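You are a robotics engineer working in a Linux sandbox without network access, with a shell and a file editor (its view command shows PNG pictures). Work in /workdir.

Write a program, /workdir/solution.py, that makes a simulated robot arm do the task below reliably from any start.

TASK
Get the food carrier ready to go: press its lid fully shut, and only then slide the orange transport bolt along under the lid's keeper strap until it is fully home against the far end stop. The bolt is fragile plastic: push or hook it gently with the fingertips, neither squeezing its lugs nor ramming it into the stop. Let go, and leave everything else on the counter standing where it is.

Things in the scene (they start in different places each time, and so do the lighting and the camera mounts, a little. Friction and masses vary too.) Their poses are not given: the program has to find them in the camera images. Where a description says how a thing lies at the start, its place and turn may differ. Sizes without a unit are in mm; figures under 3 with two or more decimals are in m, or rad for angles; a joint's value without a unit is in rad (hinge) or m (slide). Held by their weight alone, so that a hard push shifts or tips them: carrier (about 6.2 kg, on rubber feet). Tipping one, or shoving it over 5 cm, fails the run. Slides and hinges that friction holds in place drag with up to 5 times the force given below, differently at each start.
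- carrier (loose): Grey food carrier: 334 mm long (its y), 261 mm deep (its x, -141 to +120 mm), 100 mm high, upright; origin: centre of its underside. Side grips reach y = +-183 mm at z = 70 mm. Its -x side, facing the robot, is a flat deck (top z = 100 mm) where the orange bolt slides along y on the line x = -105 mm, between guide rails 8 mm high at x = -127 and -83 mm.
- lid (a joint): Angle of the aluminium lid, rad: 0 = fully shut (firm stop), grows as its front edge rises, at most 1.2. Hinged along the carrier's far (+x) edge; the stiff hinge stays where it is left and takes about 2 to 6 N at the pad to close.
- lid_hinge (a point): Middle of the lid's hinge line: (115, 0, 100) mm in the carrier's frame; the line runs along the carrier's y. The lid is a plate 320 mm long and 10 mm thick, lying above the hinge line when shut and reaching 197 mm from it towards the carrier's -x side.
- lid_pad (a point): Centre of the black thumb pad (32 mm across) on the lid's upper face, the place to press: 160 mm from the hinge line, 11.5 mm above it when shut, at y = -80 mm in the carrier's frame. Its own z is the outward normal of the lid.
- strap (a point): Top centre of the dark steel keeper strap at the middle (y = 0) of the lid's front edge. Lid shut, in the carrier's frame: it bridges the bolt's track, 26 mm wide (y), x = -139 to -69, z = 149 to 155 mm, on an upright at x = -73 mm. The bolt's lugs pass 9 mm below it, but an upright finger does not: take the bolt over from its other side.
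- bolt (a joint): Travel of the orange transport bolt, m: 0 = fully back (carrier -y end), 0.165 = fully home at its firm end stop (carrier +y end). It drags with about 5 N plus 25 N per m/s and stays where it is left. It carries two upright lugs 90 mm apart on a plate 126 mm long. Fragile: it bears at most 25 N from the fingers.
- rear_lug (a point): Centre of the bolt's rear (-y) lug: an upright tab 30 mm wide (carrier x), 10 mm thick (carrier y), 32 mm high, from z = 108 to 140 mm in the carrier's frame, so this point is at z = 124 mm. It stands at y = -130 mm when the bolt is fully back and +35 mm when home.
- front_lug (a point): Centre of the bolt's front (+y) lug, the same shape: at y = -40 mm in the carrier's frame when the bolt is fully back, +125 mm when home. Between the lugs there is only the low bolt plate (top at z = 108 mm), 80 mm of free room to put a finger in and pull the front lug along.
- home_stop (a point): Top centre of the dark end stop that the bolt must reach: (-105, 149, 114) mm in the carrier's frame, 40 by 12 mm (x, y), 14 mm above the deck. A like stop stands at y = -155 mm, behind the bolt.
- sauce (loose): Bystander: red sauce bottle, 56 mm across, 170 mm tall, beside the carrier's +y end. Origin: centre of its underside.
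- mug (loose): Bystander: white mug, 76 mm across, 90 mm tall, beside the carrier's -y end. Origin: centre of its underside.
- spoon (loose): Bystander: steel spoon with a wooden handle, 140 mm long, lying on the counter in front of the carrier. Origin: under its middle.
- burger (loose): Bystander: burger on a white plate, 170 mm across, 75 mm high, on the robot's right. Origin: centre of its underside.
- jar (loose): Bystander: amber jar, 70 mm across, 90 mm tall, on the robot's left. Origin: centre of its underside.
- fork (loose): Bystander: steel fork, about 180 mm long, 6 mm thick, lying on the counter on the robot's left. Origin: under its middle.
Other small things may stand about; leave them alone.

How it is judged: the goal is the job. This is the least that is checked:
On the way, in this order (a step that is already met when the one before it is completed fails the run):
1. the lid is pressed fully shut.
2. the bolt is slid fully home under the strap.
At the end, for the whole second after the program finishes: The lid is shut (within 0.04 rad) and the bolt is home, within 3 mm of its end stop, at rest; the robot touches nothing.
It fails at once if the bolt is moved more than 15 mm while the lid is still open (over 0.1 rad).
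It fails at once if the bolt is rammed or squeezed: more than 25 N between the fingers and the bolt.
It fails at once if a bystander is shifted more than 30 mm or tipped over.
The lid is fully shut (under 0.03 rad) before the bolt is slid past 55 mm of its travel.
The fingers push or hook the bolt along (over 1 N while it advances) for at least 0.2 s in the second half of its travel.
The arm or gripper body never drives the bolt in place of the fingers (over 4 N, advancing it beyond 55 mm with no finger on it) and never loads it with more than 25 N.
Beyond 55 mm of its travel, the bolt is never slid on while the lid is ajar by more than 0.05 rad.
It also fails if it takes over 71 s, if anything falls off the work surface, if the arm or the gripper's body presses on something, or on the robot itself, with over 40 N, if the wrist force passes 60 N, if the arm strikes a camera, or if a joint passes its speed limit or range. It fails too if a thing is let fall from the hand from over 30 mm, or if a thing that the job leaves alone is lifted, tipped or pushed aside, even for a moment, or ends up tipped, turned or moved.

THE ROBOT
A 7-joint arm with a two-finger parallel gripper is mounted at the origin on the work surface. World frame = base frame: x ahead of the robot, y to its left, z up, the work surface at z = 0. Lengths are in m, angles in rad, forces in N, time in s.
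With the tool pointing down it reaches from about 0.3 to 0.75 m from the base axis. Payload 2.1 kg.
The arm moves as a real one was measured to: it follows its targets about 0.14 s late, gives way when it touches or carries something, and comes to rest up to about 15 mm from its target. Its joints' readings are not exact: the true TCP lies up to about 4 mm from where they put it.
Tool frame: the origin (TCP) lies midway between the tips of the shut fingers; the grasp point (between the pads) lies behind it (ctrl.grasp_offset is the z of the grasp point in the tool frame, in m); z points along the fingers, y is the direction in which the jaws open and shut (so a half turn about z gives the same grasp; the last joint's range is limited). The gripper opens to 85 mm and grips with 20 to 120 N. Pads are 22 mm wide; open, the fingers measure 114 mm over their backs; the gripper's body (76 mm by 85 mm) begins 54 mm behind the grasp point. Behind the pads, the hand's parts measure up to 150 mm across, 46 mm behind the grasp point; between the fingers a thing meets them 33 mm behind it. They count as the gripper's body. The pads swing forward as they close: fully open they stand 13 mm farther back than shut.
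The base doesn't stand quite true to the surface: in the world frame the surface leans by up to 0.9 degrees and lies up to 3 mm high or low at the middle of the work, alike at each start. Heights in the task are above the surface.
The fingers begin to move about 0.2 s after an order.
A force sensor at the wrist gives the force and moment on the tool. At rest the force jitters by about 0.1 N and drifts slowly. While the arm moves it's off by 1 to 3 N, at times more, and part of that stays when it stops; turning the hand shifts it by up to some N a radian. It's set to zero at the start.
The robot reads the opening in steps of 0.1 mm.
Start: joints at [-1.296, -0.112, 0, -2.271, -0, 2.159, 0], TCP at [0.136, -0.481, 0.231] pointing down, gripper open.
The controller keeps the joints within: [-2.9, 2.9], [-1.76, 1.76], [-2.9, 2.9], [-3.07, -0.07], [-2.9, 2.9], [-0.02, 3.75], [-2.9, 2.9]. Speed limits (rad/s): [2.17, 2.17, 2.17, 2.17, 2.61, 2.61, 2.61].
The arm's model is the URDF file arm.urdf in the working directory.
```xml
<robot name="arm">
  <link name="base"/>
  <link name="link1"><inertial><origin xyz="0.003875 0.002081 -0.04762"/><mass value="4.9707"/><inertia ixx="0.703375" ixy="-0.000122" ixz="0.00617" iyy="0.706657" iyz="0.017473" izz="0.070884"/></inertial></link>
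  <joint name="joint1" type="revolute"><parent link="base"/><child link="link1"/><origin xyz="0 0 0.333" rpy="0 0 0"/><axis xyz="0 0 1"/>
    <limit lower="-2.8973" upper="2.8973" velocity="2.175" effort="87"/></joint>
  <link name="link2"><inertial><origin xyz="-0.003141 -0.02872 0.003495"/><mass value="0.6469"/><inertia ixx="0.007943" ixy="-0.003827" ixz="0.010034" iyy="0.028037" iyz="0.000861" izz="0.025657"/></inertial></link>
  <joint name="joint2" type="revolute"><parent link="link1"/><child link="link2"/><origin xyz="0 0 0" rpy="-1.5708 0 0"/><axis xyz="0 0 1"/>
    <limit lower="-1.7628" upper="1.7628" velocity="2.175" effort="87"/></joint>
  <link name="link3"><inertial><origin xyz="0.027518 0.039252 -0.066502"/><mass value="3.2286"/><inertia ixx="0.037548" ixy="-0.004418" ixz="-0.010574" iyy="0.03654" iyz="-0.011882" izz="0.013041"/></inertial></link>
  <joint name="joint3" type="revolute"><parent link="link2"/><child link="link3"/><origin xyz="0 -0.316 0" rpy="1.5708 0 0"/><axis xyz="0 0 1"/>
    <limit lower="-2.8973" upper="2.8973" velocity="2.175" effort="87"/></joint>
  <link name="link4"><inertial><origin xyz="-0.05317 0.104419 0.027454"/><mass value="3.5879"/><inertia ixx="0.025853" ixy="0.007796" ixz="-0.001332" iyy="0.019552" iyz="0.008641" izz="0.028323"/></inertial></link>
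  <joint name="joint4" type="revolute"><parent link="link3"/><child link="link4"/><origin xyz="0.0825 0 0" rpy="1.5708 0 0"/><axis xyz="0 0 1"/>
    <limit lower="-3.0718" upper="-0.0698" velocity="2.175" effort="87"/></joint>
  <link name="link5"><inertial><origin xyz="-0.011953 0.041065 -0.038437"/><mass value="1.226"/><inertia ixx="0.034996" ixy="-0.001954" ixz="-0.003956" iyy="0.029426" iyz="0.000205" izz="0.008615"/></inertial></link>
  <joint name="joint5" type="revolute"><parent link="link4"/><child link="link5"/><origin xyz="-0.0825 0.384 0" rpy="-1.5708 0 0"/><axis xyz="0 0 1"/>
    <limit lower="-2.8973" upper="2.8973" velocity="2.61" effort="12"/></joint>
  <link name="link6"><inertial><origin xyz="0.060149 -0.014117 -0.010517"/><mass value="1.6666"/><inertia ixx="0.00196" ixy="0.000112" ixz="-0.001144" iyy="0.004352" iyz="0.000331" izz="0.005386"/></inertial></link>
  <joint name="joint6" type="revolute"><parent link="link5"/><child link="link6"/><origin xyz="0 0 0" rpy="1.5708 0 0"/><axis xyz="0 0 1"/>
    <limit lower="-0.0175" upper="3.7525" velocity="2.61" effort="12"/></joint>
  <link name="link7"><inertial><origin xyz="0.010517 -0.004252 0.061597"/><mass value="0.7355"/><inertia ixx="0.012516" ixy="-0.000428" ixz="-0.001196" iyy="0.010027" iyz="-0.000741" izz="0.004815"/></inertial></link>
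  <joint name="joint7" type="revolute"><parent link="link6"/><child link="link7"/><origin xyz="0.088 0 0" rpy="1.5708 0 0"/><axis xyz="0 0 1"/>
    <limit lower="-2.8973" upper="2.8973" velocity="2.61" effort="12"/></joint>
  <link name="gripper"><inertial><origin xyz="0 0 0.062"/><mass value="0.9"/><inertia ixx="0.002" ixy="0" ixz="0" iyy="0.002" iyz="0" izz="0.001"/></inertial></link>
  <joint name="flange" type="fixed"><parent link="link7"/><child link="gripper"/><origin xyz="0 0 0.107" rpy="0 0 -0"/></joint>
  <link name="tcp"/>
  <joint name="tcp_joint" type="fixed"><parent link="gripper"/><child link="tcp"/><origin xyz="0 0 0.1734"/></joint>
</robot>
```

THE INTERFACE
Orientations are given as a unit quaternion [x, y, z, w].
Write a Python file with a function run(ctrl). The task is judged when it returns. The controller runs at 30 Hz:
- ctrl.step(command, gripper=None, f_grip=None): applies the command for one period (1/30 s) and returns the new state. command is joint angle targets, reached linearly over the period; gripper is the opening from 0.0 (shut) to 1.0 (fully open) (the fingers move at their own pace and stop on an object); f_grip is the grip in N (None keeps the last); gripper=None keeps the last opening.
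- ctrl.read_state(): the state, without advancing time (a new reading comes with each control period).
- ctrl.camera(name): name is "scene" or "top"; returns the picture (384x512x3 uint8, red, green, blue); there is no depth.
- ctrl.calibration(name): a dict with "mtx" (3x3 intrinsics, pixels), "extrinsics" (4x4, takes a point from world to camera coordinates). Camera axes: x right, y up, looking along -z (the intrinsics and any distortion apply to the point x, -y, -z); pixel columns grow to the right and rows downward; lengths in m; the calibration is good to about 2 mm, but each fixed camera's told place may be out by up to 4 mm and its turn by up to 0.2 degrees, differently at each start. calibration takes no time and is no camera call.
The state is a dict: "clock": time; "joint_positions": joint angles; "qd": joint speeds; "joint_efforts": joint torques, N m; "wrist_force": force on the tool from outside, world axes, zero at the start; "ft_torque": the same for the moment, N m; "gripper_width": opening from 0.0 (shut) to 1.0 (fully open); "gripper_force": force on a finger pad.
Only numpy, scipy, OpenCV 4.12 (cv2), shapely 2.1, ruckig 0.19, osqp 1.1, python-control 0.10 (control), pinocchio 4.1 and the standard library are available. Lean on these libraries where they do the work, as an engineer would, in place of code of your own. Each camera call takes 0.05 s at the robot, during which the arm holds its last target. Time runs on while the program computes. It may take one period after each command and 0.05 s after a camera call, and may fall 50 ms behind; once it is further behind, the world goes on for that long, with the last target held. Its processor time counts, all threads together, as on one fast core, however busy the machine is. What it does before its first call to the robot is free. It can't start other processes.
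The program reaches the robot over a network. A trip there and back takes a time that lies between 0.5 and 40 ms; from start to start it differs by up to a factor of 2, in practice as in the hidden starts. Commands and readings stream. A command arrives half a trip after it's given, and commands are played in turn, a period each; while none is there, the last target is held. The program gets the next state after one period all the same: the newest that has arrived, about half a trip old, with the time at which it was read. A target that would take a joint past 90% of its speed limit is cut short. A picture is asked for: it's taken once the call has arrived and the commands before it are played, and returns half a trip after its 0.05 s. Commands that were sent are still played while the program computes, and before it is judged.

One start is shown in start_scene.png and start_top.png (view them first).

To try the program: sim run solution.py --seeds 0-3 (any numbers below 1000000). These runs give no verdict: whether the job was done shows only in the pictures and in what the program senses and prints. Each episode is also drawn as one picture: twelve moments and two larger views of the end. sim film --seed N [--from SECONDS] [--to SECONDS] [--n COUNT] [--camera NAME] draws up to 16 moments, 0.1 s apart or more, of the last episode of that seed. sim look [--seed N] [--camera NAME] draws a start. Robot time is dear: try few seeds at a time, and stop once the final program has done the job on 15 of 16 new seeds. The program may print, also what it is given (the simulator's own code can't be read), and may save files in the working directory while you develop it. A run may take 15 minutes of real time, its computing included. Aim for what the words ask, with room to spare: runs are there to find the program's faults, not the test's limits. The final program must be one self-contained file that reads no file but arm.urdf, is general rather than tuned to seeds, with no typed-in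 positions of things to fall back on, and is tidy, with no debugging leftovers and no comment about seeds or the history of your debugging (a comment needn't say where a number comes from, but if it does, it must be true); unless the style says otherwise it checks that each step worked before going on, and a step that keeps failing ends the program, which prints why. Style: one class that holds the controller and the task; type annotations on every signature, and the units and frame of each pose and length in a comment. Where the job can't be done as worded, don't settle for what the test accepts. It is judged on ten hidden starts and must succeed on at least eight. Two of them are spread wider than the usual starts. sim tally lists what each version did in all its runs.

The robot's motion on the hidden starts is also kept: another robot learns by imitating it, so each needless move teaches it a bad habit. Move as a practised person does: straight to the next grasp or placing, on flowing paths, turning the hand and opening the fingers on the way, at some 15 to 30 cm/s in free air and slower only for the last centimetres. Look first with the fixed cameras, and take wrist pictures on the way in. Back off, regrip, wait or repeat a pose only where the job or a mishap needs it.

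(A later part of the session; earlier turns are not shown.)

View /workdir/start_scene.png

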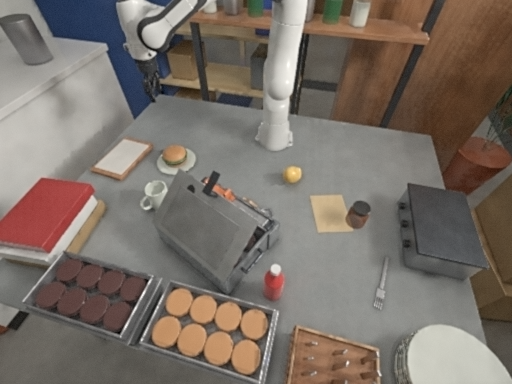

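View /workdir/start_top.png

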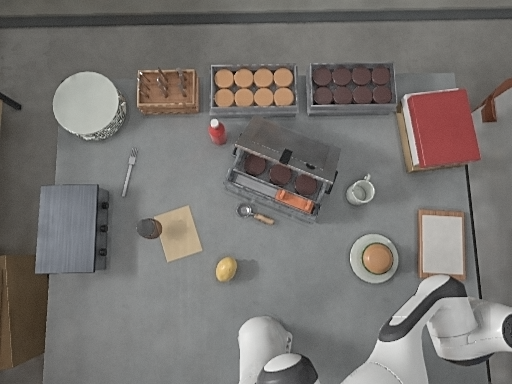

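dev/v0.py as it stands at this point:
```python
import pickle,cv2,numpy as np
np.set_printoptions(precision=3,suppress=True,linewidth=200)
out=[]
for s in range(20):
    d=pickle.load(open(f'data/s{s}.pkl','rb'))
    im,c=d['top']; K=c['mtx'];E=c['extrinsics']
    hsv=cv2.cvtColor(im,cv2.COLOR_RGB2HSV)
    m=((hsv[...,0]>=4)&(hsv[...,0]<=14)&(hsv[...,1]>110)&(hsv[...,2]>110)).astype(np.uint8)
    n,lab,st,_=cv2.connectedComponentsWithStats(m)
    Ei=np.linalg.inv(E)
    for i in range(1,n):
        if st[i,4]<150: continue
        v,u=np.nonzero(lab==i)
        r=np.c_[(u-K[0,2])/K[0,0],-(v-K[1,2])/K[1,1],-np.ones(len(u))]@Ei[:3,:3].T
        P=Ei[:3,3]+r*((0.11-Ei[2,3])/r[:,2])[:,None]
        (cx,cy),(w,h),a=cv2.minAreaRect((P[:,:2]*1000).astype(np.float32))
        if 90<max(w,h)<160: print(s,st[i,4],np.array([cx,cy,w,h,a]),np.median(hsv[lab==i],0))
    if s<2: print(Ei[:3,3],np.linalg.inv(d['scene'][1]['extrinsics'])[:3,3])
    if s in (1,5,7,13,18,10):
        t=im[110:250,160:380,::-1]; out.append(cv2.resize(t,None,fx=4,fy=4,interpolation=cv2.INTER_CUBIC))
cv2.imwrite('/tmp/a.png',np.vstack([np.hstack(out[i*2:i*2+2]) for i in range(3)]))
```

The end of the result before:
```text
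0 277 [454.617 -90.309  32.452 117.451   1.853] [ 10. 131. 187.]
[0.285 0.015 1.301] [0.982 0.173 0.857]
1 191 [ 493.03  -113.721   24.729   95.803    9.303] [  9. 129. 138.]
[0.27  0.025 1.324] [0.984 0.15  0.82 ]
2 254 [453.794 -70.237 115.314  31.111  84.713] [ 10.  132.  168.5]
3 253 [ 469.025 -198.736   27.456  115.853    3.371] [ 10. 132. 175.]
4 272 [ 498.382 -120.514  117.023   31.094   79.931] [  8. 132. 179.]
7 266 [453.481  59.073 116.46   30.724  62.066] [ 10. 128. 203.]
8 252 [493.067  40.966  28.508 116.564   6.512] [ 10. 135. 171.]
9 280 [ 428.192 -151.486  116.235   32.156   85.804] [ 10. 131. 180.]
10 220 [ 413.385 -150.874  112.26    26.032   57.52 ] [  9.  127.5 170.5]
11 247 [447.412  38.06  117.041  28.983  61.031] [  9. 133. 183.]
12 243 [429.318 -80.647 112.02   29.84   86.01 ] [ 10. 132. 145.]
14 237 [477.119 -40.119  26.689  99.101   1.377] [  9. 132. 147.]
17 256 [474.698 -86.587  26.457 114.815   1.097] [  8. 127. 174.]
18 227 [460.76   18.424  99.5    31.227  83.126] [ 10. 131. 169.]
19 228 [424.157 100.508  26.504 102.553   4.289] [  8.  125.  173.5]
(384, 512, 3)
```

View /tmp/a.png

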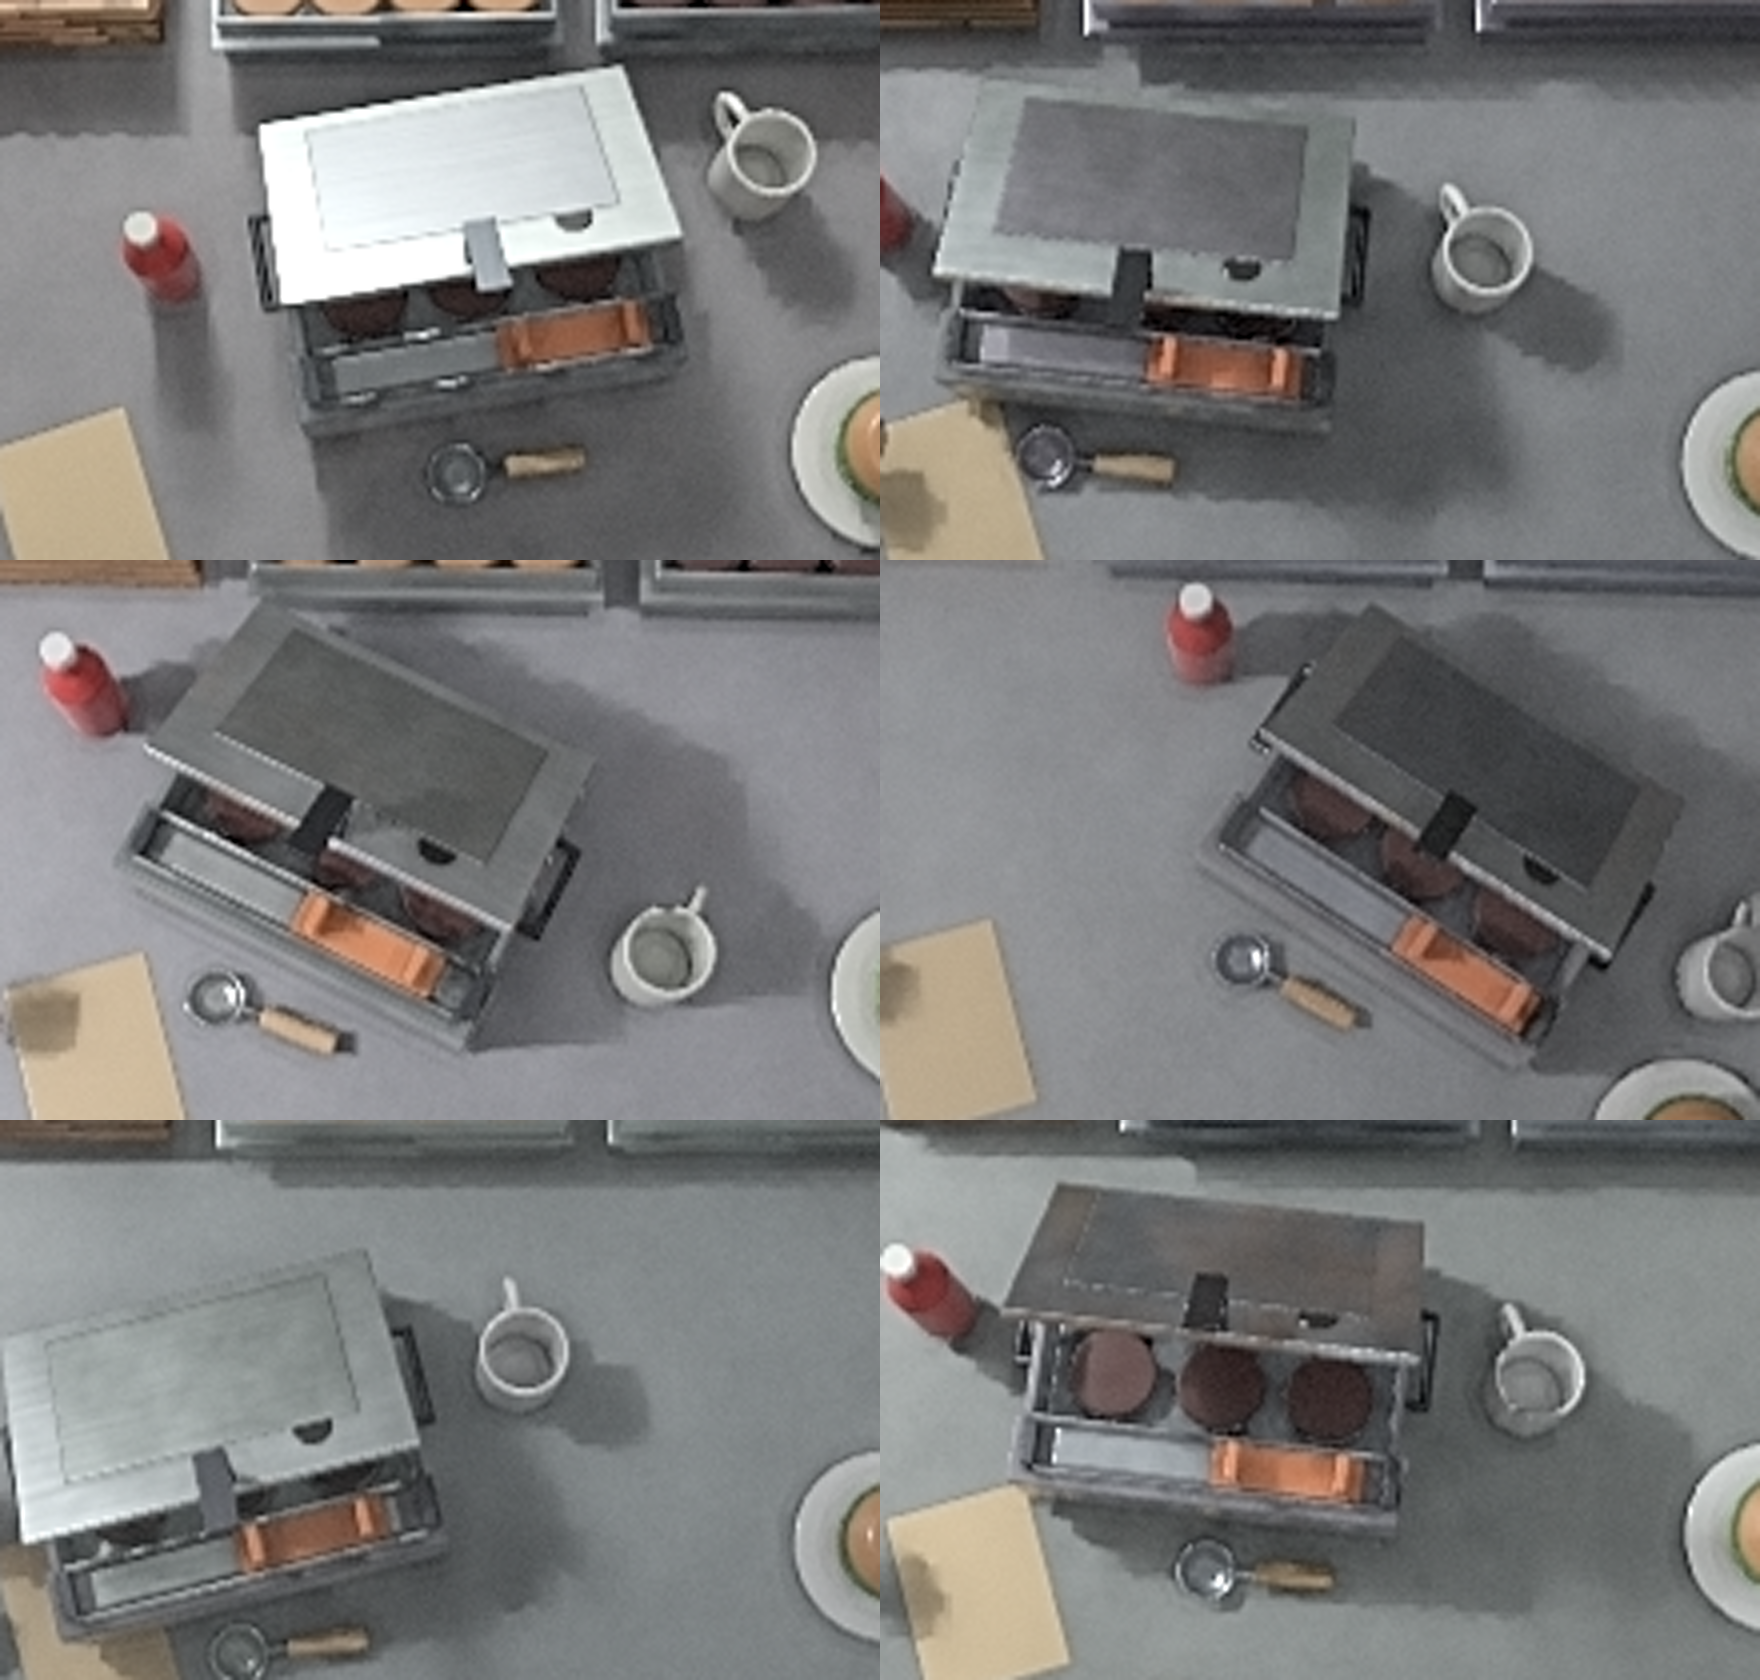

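```bash
cd /workdir; cat > dev/v1.py <<'E'
import pickle,cv2,numpy as np,time,sys
from scipy.optimize import least_squares
from scipy.ndimage import map_coordinates
from scipy.spatial.transform import Rotation as Rot
np.set_printoptions(precision=3,suppress=True,linewidth=200)
BODY,LID,BOLT=0,1,2
def rect(part,a0,a1,b0,b1,h,cams,kind):
    c=[(a0,b0,h),(a1,b0,h),(a1,b1,h),(a0,b1,h)]
    return [(part,c[i],c[(i+1)%4],cams,kind) for i in range(4)]
PAN=(30,155,120)
EDGES=rect(LID,0,197,-160,160,10,'ts','any')+rect(LID,184,254,-13,13,55,'ts','dark')+rect(BOLT,-123,-87,-148,-22,108,'t','orange')
if len(sys.argv)>1: EDGES+=rect(LID,PAN[0],PAN[1],-PAN[2],PAN[2],12,'ts','any')
def place(p,part,P):
    x,y,z,yaw,a,s=p[:6]; P=np.array(P,float); Q=P.copy()
    part=np.broadcast_to(part,P.shape[:-1]); l=part==LID
    Q[l,0]=.115-P[l,0]*np.cos(a)+P[l,2]*np.sin(a); Q[l,2]=.1+P[l,0]*np.sin(a)+P[l,2]*np.cos(a)
    Q[part==BOLT,1]+=s
    c,sn=np.cos(yaw),np.sin(yaw)
    return Q@np.array([[c,sn,0],[-sn,c,0],[0,0,1]])+[x,y,z]
def proj(c,W):
    E=c['extrinsics'];K=c['mtx'];X=W@E[:3,:3].T+E[:3,3]
    return np.stack([K[0,2]+K[0,0]*X[...,0]/-X[...,2],K[1,2]-K[1,1]*X[...,1]/-X[...,2]],-1)
def samp(im,uv):
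    sh=uv.shape[:-1]; uv=uv.reshape(-1,sh[-1],2).astype(np.float32)
    return cv2.remap(im,uv,None,cv2.INTER_LINEAR,borderMode=cv2.BORDER_REPLICATE).reshape(sh)
def orange(im):
    f=im.astype(np.float32); return (f[...,0]-f[...,1])/(f.sum(2)/3+10)
def bolt0(im,c):
    f=im.astype(np.float32);hsv=cv2.cvtColor(im,cv2.COLOR_RGB2HSV)
    m=((hsv[...,0]>=3)&(hsv[...,0]<=14)&(hsv[...,1]>85)&(hsv[...,2]>80)).astype(np.uint8)
    n,lab,st,_=cv2.connectedComponentsWithStats(m); K=c['mtx'];Ei=np.linalg.inv(c['extrinsics']);o=[]
    for i in range(1,n):
        if st[i,4]<150: continue
        v,u=np.nonzero(lab==i)
        r=np.c_[(u-K[0,2])/K[0,0],-(v-K[1,2])/K[1,1],-np.ones(len(u))]@Ei[:3,:3].T
        P=(Ei[:3,3]+r*((0.112-Ei[2,3])/r[:,2])[:,None])[:,:2]
        w,V=np.linalg.eigh(np.cov(P.T)); L=np.sqrt(12*w); d=V[:,1]*np.sign(V[1,1])
        o.append((abs(L[1]-.126)+2*abs(L[0]-.036),P.mean(0),np.arctan2(-d[0],d[1]),L))
    o.sort(key=lambda t:t[0]); return o
def chunks(cam):
    o=[]
    for part,a,b,cams,kind in EDGES:
        if cam[0] not in cams: continue
        a=np.array(a)/1e3;b=np.array(b)/1e3;n=max(1,round(np.linalg.norm(b-a)/.04))
        for i in range(n):
            t=(i+np.linspace(.1,.9,10))/n
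            o.append((part,a+t[:,None]*(b-a),kind))
    return np.array([c[0] for c in o]),np.array([c[1] for c in o]),np.array([c[2] for c in o])
def normals(uv):
    t=uv[:,-1]-uv[:,0];t/=np.linalg.norm(t,axis=1)[:,None]+1e-9
    return np.c_[-t[:,1],t[:,0]]
def fit(d):
    o=bolt0(*d['top']); _,c,yaw,L=o[0]
    G={n:np.log(cv2.GaussianBlur(cv2.cvtColor(d[n][0],cv2.COLOR_RGB2GRAY).astype(np.float32),(0,0),.6)+10) for n in('top','scene')}
    O=orange(d['top'][0]); CH={n:chunks(n) for n in G}
    def mk(yaw,a,s):
        R=np.array([[np.cos(yaw),-np.sin(yaw)],[np.sin(yaw),np.cos(yaw)]])
        return np.r_[c-R@[-.105,-.085+s],0,yaw,a,s,0,0,0,0]
    def UV(p,n,mid=False):
        part,P,k=CH[n]; P=P.mean(1,keepdims=True) if mid else P
        return proj(d[n][1],place(p,part[:,None],P))+(p[6:8] if n=='top' else p[8:10])
    def prof(p,n,r):
        uv=UV(p,n);nn=normals(uv);off=np.arange(-r-.5,r+.51,.25)
        g=uv[:,None]+off[None,:,None,None]*nn[:,None,None]
        v=samp(G[n],g).mean(-1); k=CH[n][2]
        if n=='top': v[k=='orange']=samp(O,g[k=='orange']).mean(-1)
        return uv,nn,off[2:-2],np.abs(v[:,4:]-v[:,:-4])
    best=[]
    for a in np.arange(0,1.21,.04):
        for s in (0,.01,.02,.03):
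          for dy in (-.03,0,.03):
            p=mk(yaw+dy,a,s); sc=0
            for n in G:
                sc+=np.sqrt(np.minimum(prof(p,n,1.5)[3].max(1),.3)).sum()
            best.append((sc,p))
    p=max(best,key=lambda t:t[0])[1]
    for r in (4,3,2,1.5,1.5):
        M={}
        for n in G:
            uv,nn,off,g=prof(p,n,r); i=(g*np.exp(-.5*(off/r)**2)).argmax(1)
            w=np.minimum(g[np.arange(len(i)),i]/.08,1)
            M[n]=(uv.mean(1)+off[i,None]*nn,nn,w)
        def res(q):
            return np.concatenate([((UV(q,n,True)[:,0]-M[n][0])*M[n][1]).sum(1)*M[n][2]/.5 for n in G]+[[q[2]/.003],q[6:]/1.0])
        R=least_squares(res,p,loss='soft_l1',x_scale=[.001]*3+[.005,.005,.001,.3,.3,.3,.3],max_nfev=10);p=R.x
    return p,o,np.sqrt(np.mean(R.fun**2)),UV,M
if __name__=='__main__':
  ims={'top':[],'scene':[]};PS=[]
  for s in range(20):
    d=pickle.load(open(f'data/s{s}.pkl','rb'));t=time.time()
    p,o,e,UV,M=fit(d);print(s,p,round(e,2),o[0][3],[round(x[0],3) for x in o[:2]],round(time.time()-t,2));PS.append(p)
    for n in ims:
        uv=UV(p,n);c=np.round(uv.reshape(-1,2).mean(0)).astype(int)-[75,65]
        im=cv2.resize(d[n][0][c[1]:c[1]+130,c[0]:c[0]+150,::-1],None,fx=3,fy=3,interpolation=cv2.INTER_CUBIC)
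        for q in uv[:,::3].reshape(-1,2): 
            x,y=np.round((q-c+.5)*3-.5).astype(int); cv2.circle(im,(x,y),1,(0,255,0),-1)
        ims[n].append(im)
  pickle.dump(PS,open('/tmp/ps.pkl','wb'))
  for n in ims: cv2.imwrite(f'/tmp/{n}.png',np.vstack([np.hstack(ims[n][i*5:i*5+5]) for i in range(4)]))
E
python dev/v1.py
```

View /tmp/top.png

View /tmp/scene.png

```text
0 [ 0.557 -0.025  0.002  0.059  0.657  0.032  0.376  1.192  0.036 -1.327] 0.81 [0.036 0.121] [np.float64(0.005), np.float64(0.086)] 0.21
1 [ 0.593 -0.038  0.001  0.148  0.442  0.012 -0.555  1.35  -1.165  0.51 ] 0.7 [0.034 0.12 ] [np.float64(0.01), np.float64(0.023)] 0.2
2 [ 0.565 -0.019  0.001 -0.126  0.549  0.026  0.315 -0.49   0.301  0.213] 0.69 [0.037 0.122] [np.float64(0.006), np.float64(0.06)] 0.2
3 [ 0.575 -0.119  0.008  0.044  0.354  0.013  0.716  1.814  0.506  0.836] 0.77 [0.036 0.121] [np.float64(0.006), np.float64(0.113)] 0.2
4 [ 0.621 -0.062  0.002 -0.171  0.595  0.012  1.115  1.623  0.416 -0.346] 0.85 [0.037 0.121] [np.float64(0.008), np.float64(0.119)] 0.2
5 [ 0.583  0.117 -0.    -0.117  0.355  0.008 -0.053  3.53   0.191 -1.226] 1.11 [0.035 0.12 ] [np.float64(0.008), np.float64(0.086)] 0.21
6 [0.541 0.049 0.001 0.013 0.741 0.014 0.54  1.036 0.131 0.698] 0.78 [0.034 0.115] [np.float64(0.015), np.float64(0.122)] 0.21
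7 [ 0.575  0.068  0.    -0.442  0.426  0.022 -0.201  0.63  -0.031  0.236] 1.04 [0.037 0.121] [np.float64(0.006), np.float64(0.042)] 0.21
8 [ 0.595  0.126 -0.003  0.091  0.702  0.008  0.383  1.005  0.369  0.5  ] 0.75 [0.035 0.121] [np.float64(0.007), np.float64(0.074)] 0.21
9 [ 0.539 -0.099  0.001 -0.107  0.646  0.03   0.735 -0.408  0.416 -0.608] 0.71 [0.036 0.12 ] [np.float64(0.007), np.float64(0.072)] 0.21
10 [ 0.552 -0.133  0.001 -0.551  0.546  0.001  0.555  3.461  0.261 -0.036] 1.07 [0.037 0.118] [np.float64(0.011), np.float64(0.078)] 0.21
11 [ 0.571  0.037  0.002 -0.509  0.375  0.025 -0.335  1.255 -0.477  0.54 ] 0.7 [0.037 0.12 ] [np.float64(0.007), np.float64(0.013)] 0.21
12 [ 0.546 -0.011  0.004 -0.09   0.45   0.009  0.073  1.638 -0.327  0.525] 0.71 [0.036 0.12 ] [np.float64(0.007), np.float64(0.059)] 0.21
13 [ 0.516  0.174  0.001  0.234  0.351  0.024  0.173  0.554 -0.065 -0.396] 0.71 [0.031 0.119] [np.float64(0.016), np.float64(0.03)] 0.21
14 [ 0.585  0.04   0.002  0.022  0.563  0.013  0.034  1.027 -0.345  0.459] 0.69 [0.036 0.121] [np.float64(0.005), np.float64(0.037)] 0.2
15 [ 0.595  0.136  0.001 -0.394  0.543 -0.    -0.593  0.538 -0.466  0.243] 0.66 [0.035 0.115] [np.float64(0.014), np.float64(0.015)] 0.2
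16 [ 0.576 -0.104  0.001  0.126  0.56  -0.002  1.537  1.093  0.897  1.595] 0.98 [0.036 0.122] [np.float64(0.004), np.float64(0.014)] 0.2
17 [ 0.587 -0.012  0.003  0.019  0.396  0.011 -0.75   3.363 -0.923  0.262] 0.84 [0.036 0.122] [np.float64(0.005), np.float64(0.121)] 0.21
18 [ 0.572  0.083 -0.005 -0.096  0.739  0.014  0.231  0.071  0.423  0.038] 0.79 [0.035 0.118] [np.float64(0.009), np.float64(0.034)] 0.22
19 [ 0.524  0.179 -0.004  0.081  0.492  0.018 -0.249  2.285 -0.063 -0.776] 0.82 [0.035 0.119] [np.float64(0.009), np.float64(0.116)] 0.21
```

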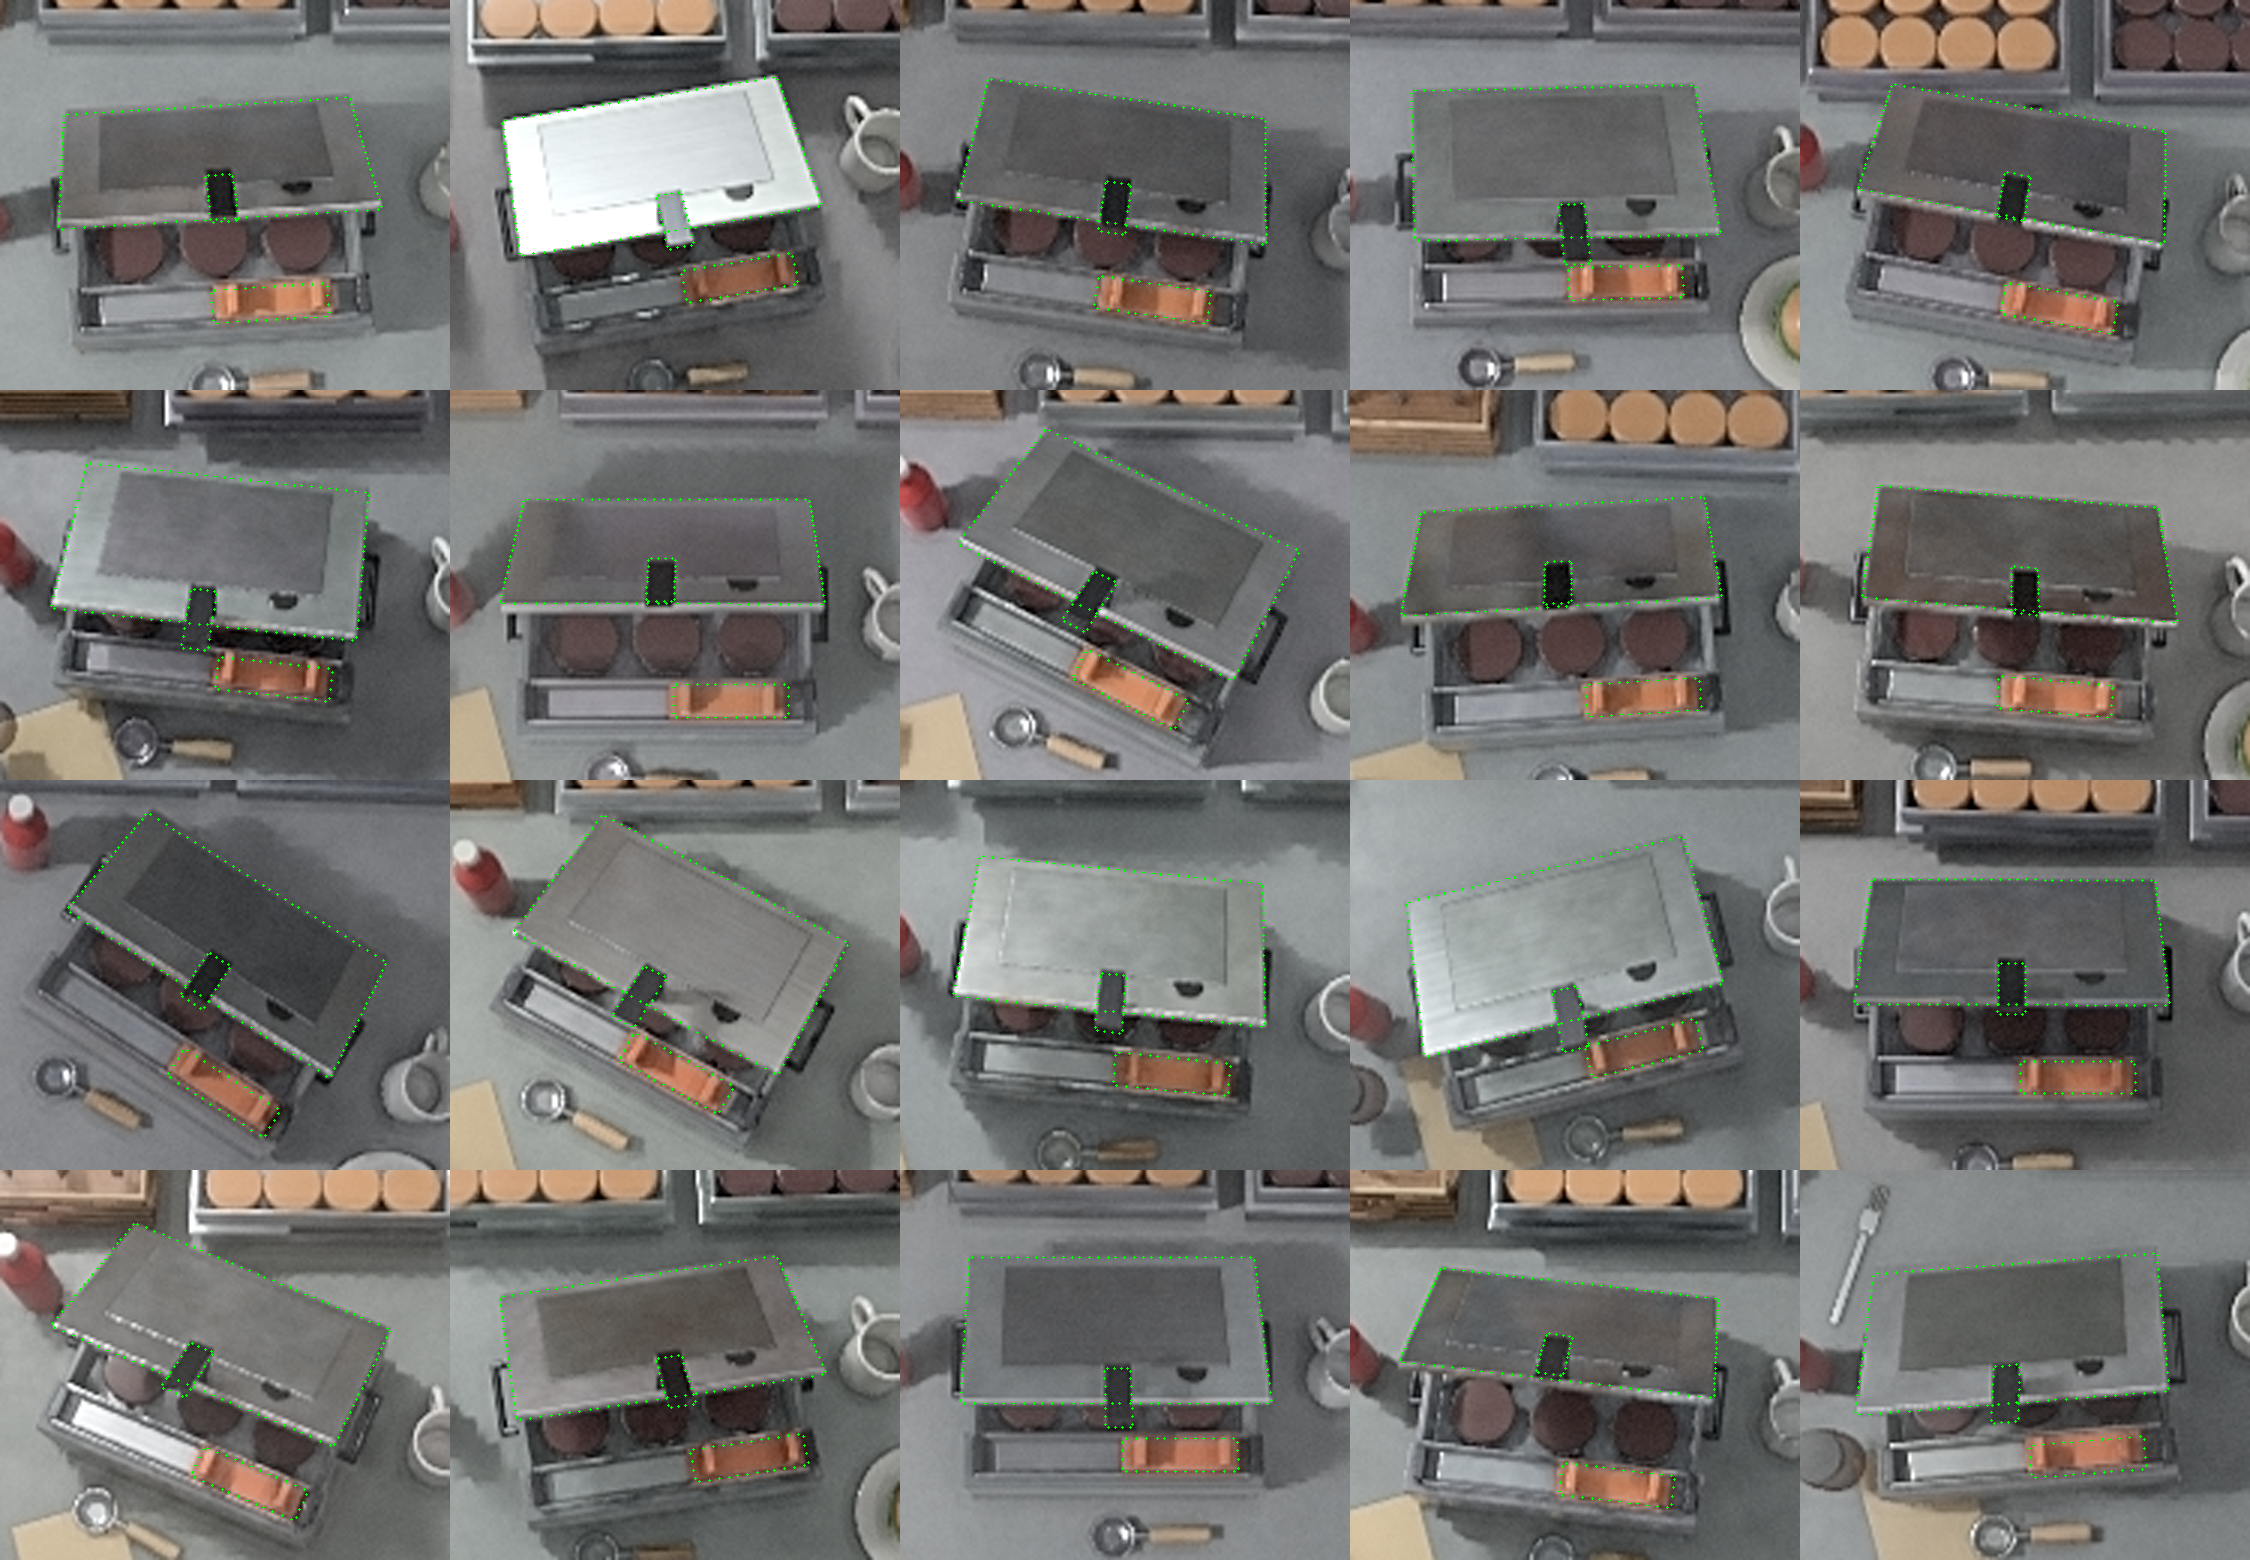

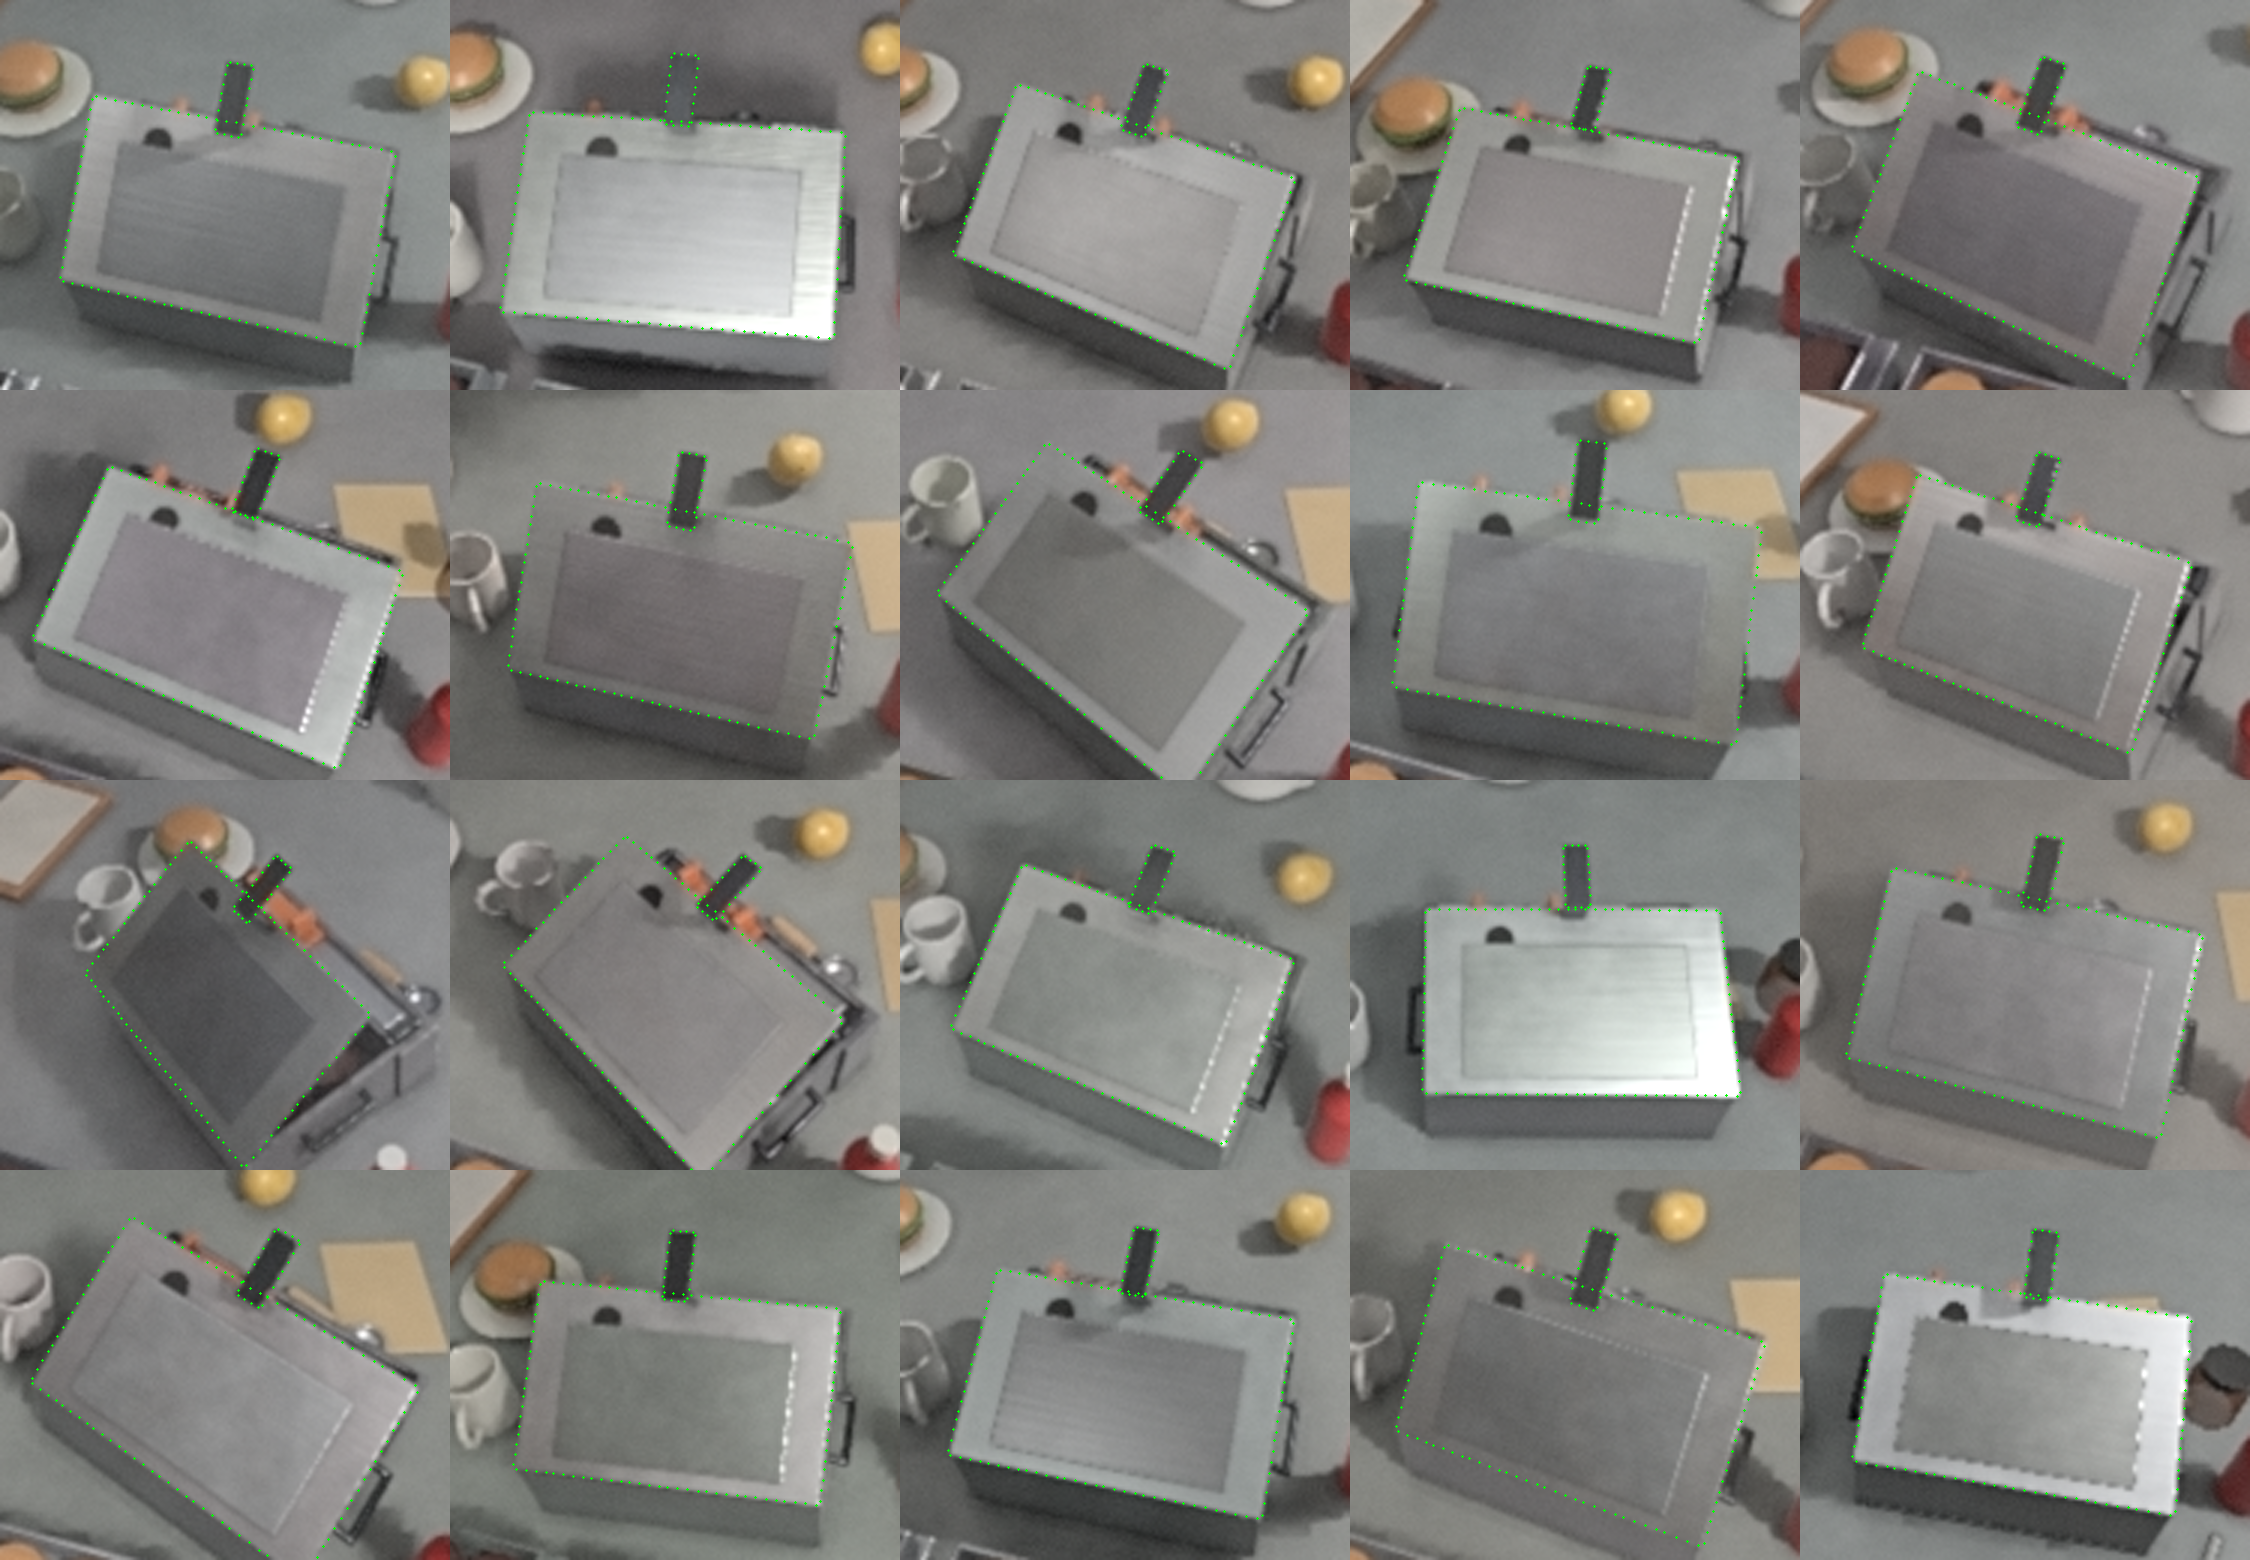

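```bash
cd /workdir; cat > dev/v2.py <<'E'
import sys; sys.path.insert(0,'dev')
from v1 import *
PS=pickle.load(open('/tmp/ps.pkl','rb'))
def rectify(n,part,A,B,h,useb=False):
    acc=0;g=0
    for s,p in enumerate(PS):
        d=pickle.load(open(f'data/s{s}.pkl','rb'))
        a,b=np.meshgrid(A,B,indexing='ij');P=np.stack([a,b,a*0+h],-1)/1e3
        uv=proj(d[n][1],place(p,part,P))+(p[6:8] if n=='top' else p[8:10])
        im=cv2.remap(d[n][0],uv.astype(np.float32),None,cv2.INTER_CUBIC).astype(np.float32)
        acc=acc+im/im.mean()*110
    return np.clip(acc/len(PS),0,255).astype(np.uint8)[...,::-1].copy()
B=np.arange(-200,200,.5);o=[]
for n,part,A,h in (('scene',LID,np.arange(-20,220,.5),11),('top',LID,np.arange(-20,220,.5),11),('top',BODY,np.arange(-200,40,.5),104),('top',BOLT,np.arange(-200,40,.5),108)):
    im=rectify(n,part,A,B,h)
    for i,a in enumerate(A):
        if a%20==0: cv2.putText(im,str(int(a)),(12,i+4),0,.4,(0,255,255));im[i,:10]=(0,255,255)
    for i,a in enumerate(B):
        if a%20==0: cv2.putText(im,str(int(a)),(i-12,22),0,.35,(0,255,255));im[:10,i]=(0,255,255)
    o.append(im)
cv2.imwrite('/tmp/a.png',np.vstack([np.hstack(o[:2]),np.hstack(o[2:])]))
E
python dev/v2.py
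```

View /tmp/a.png

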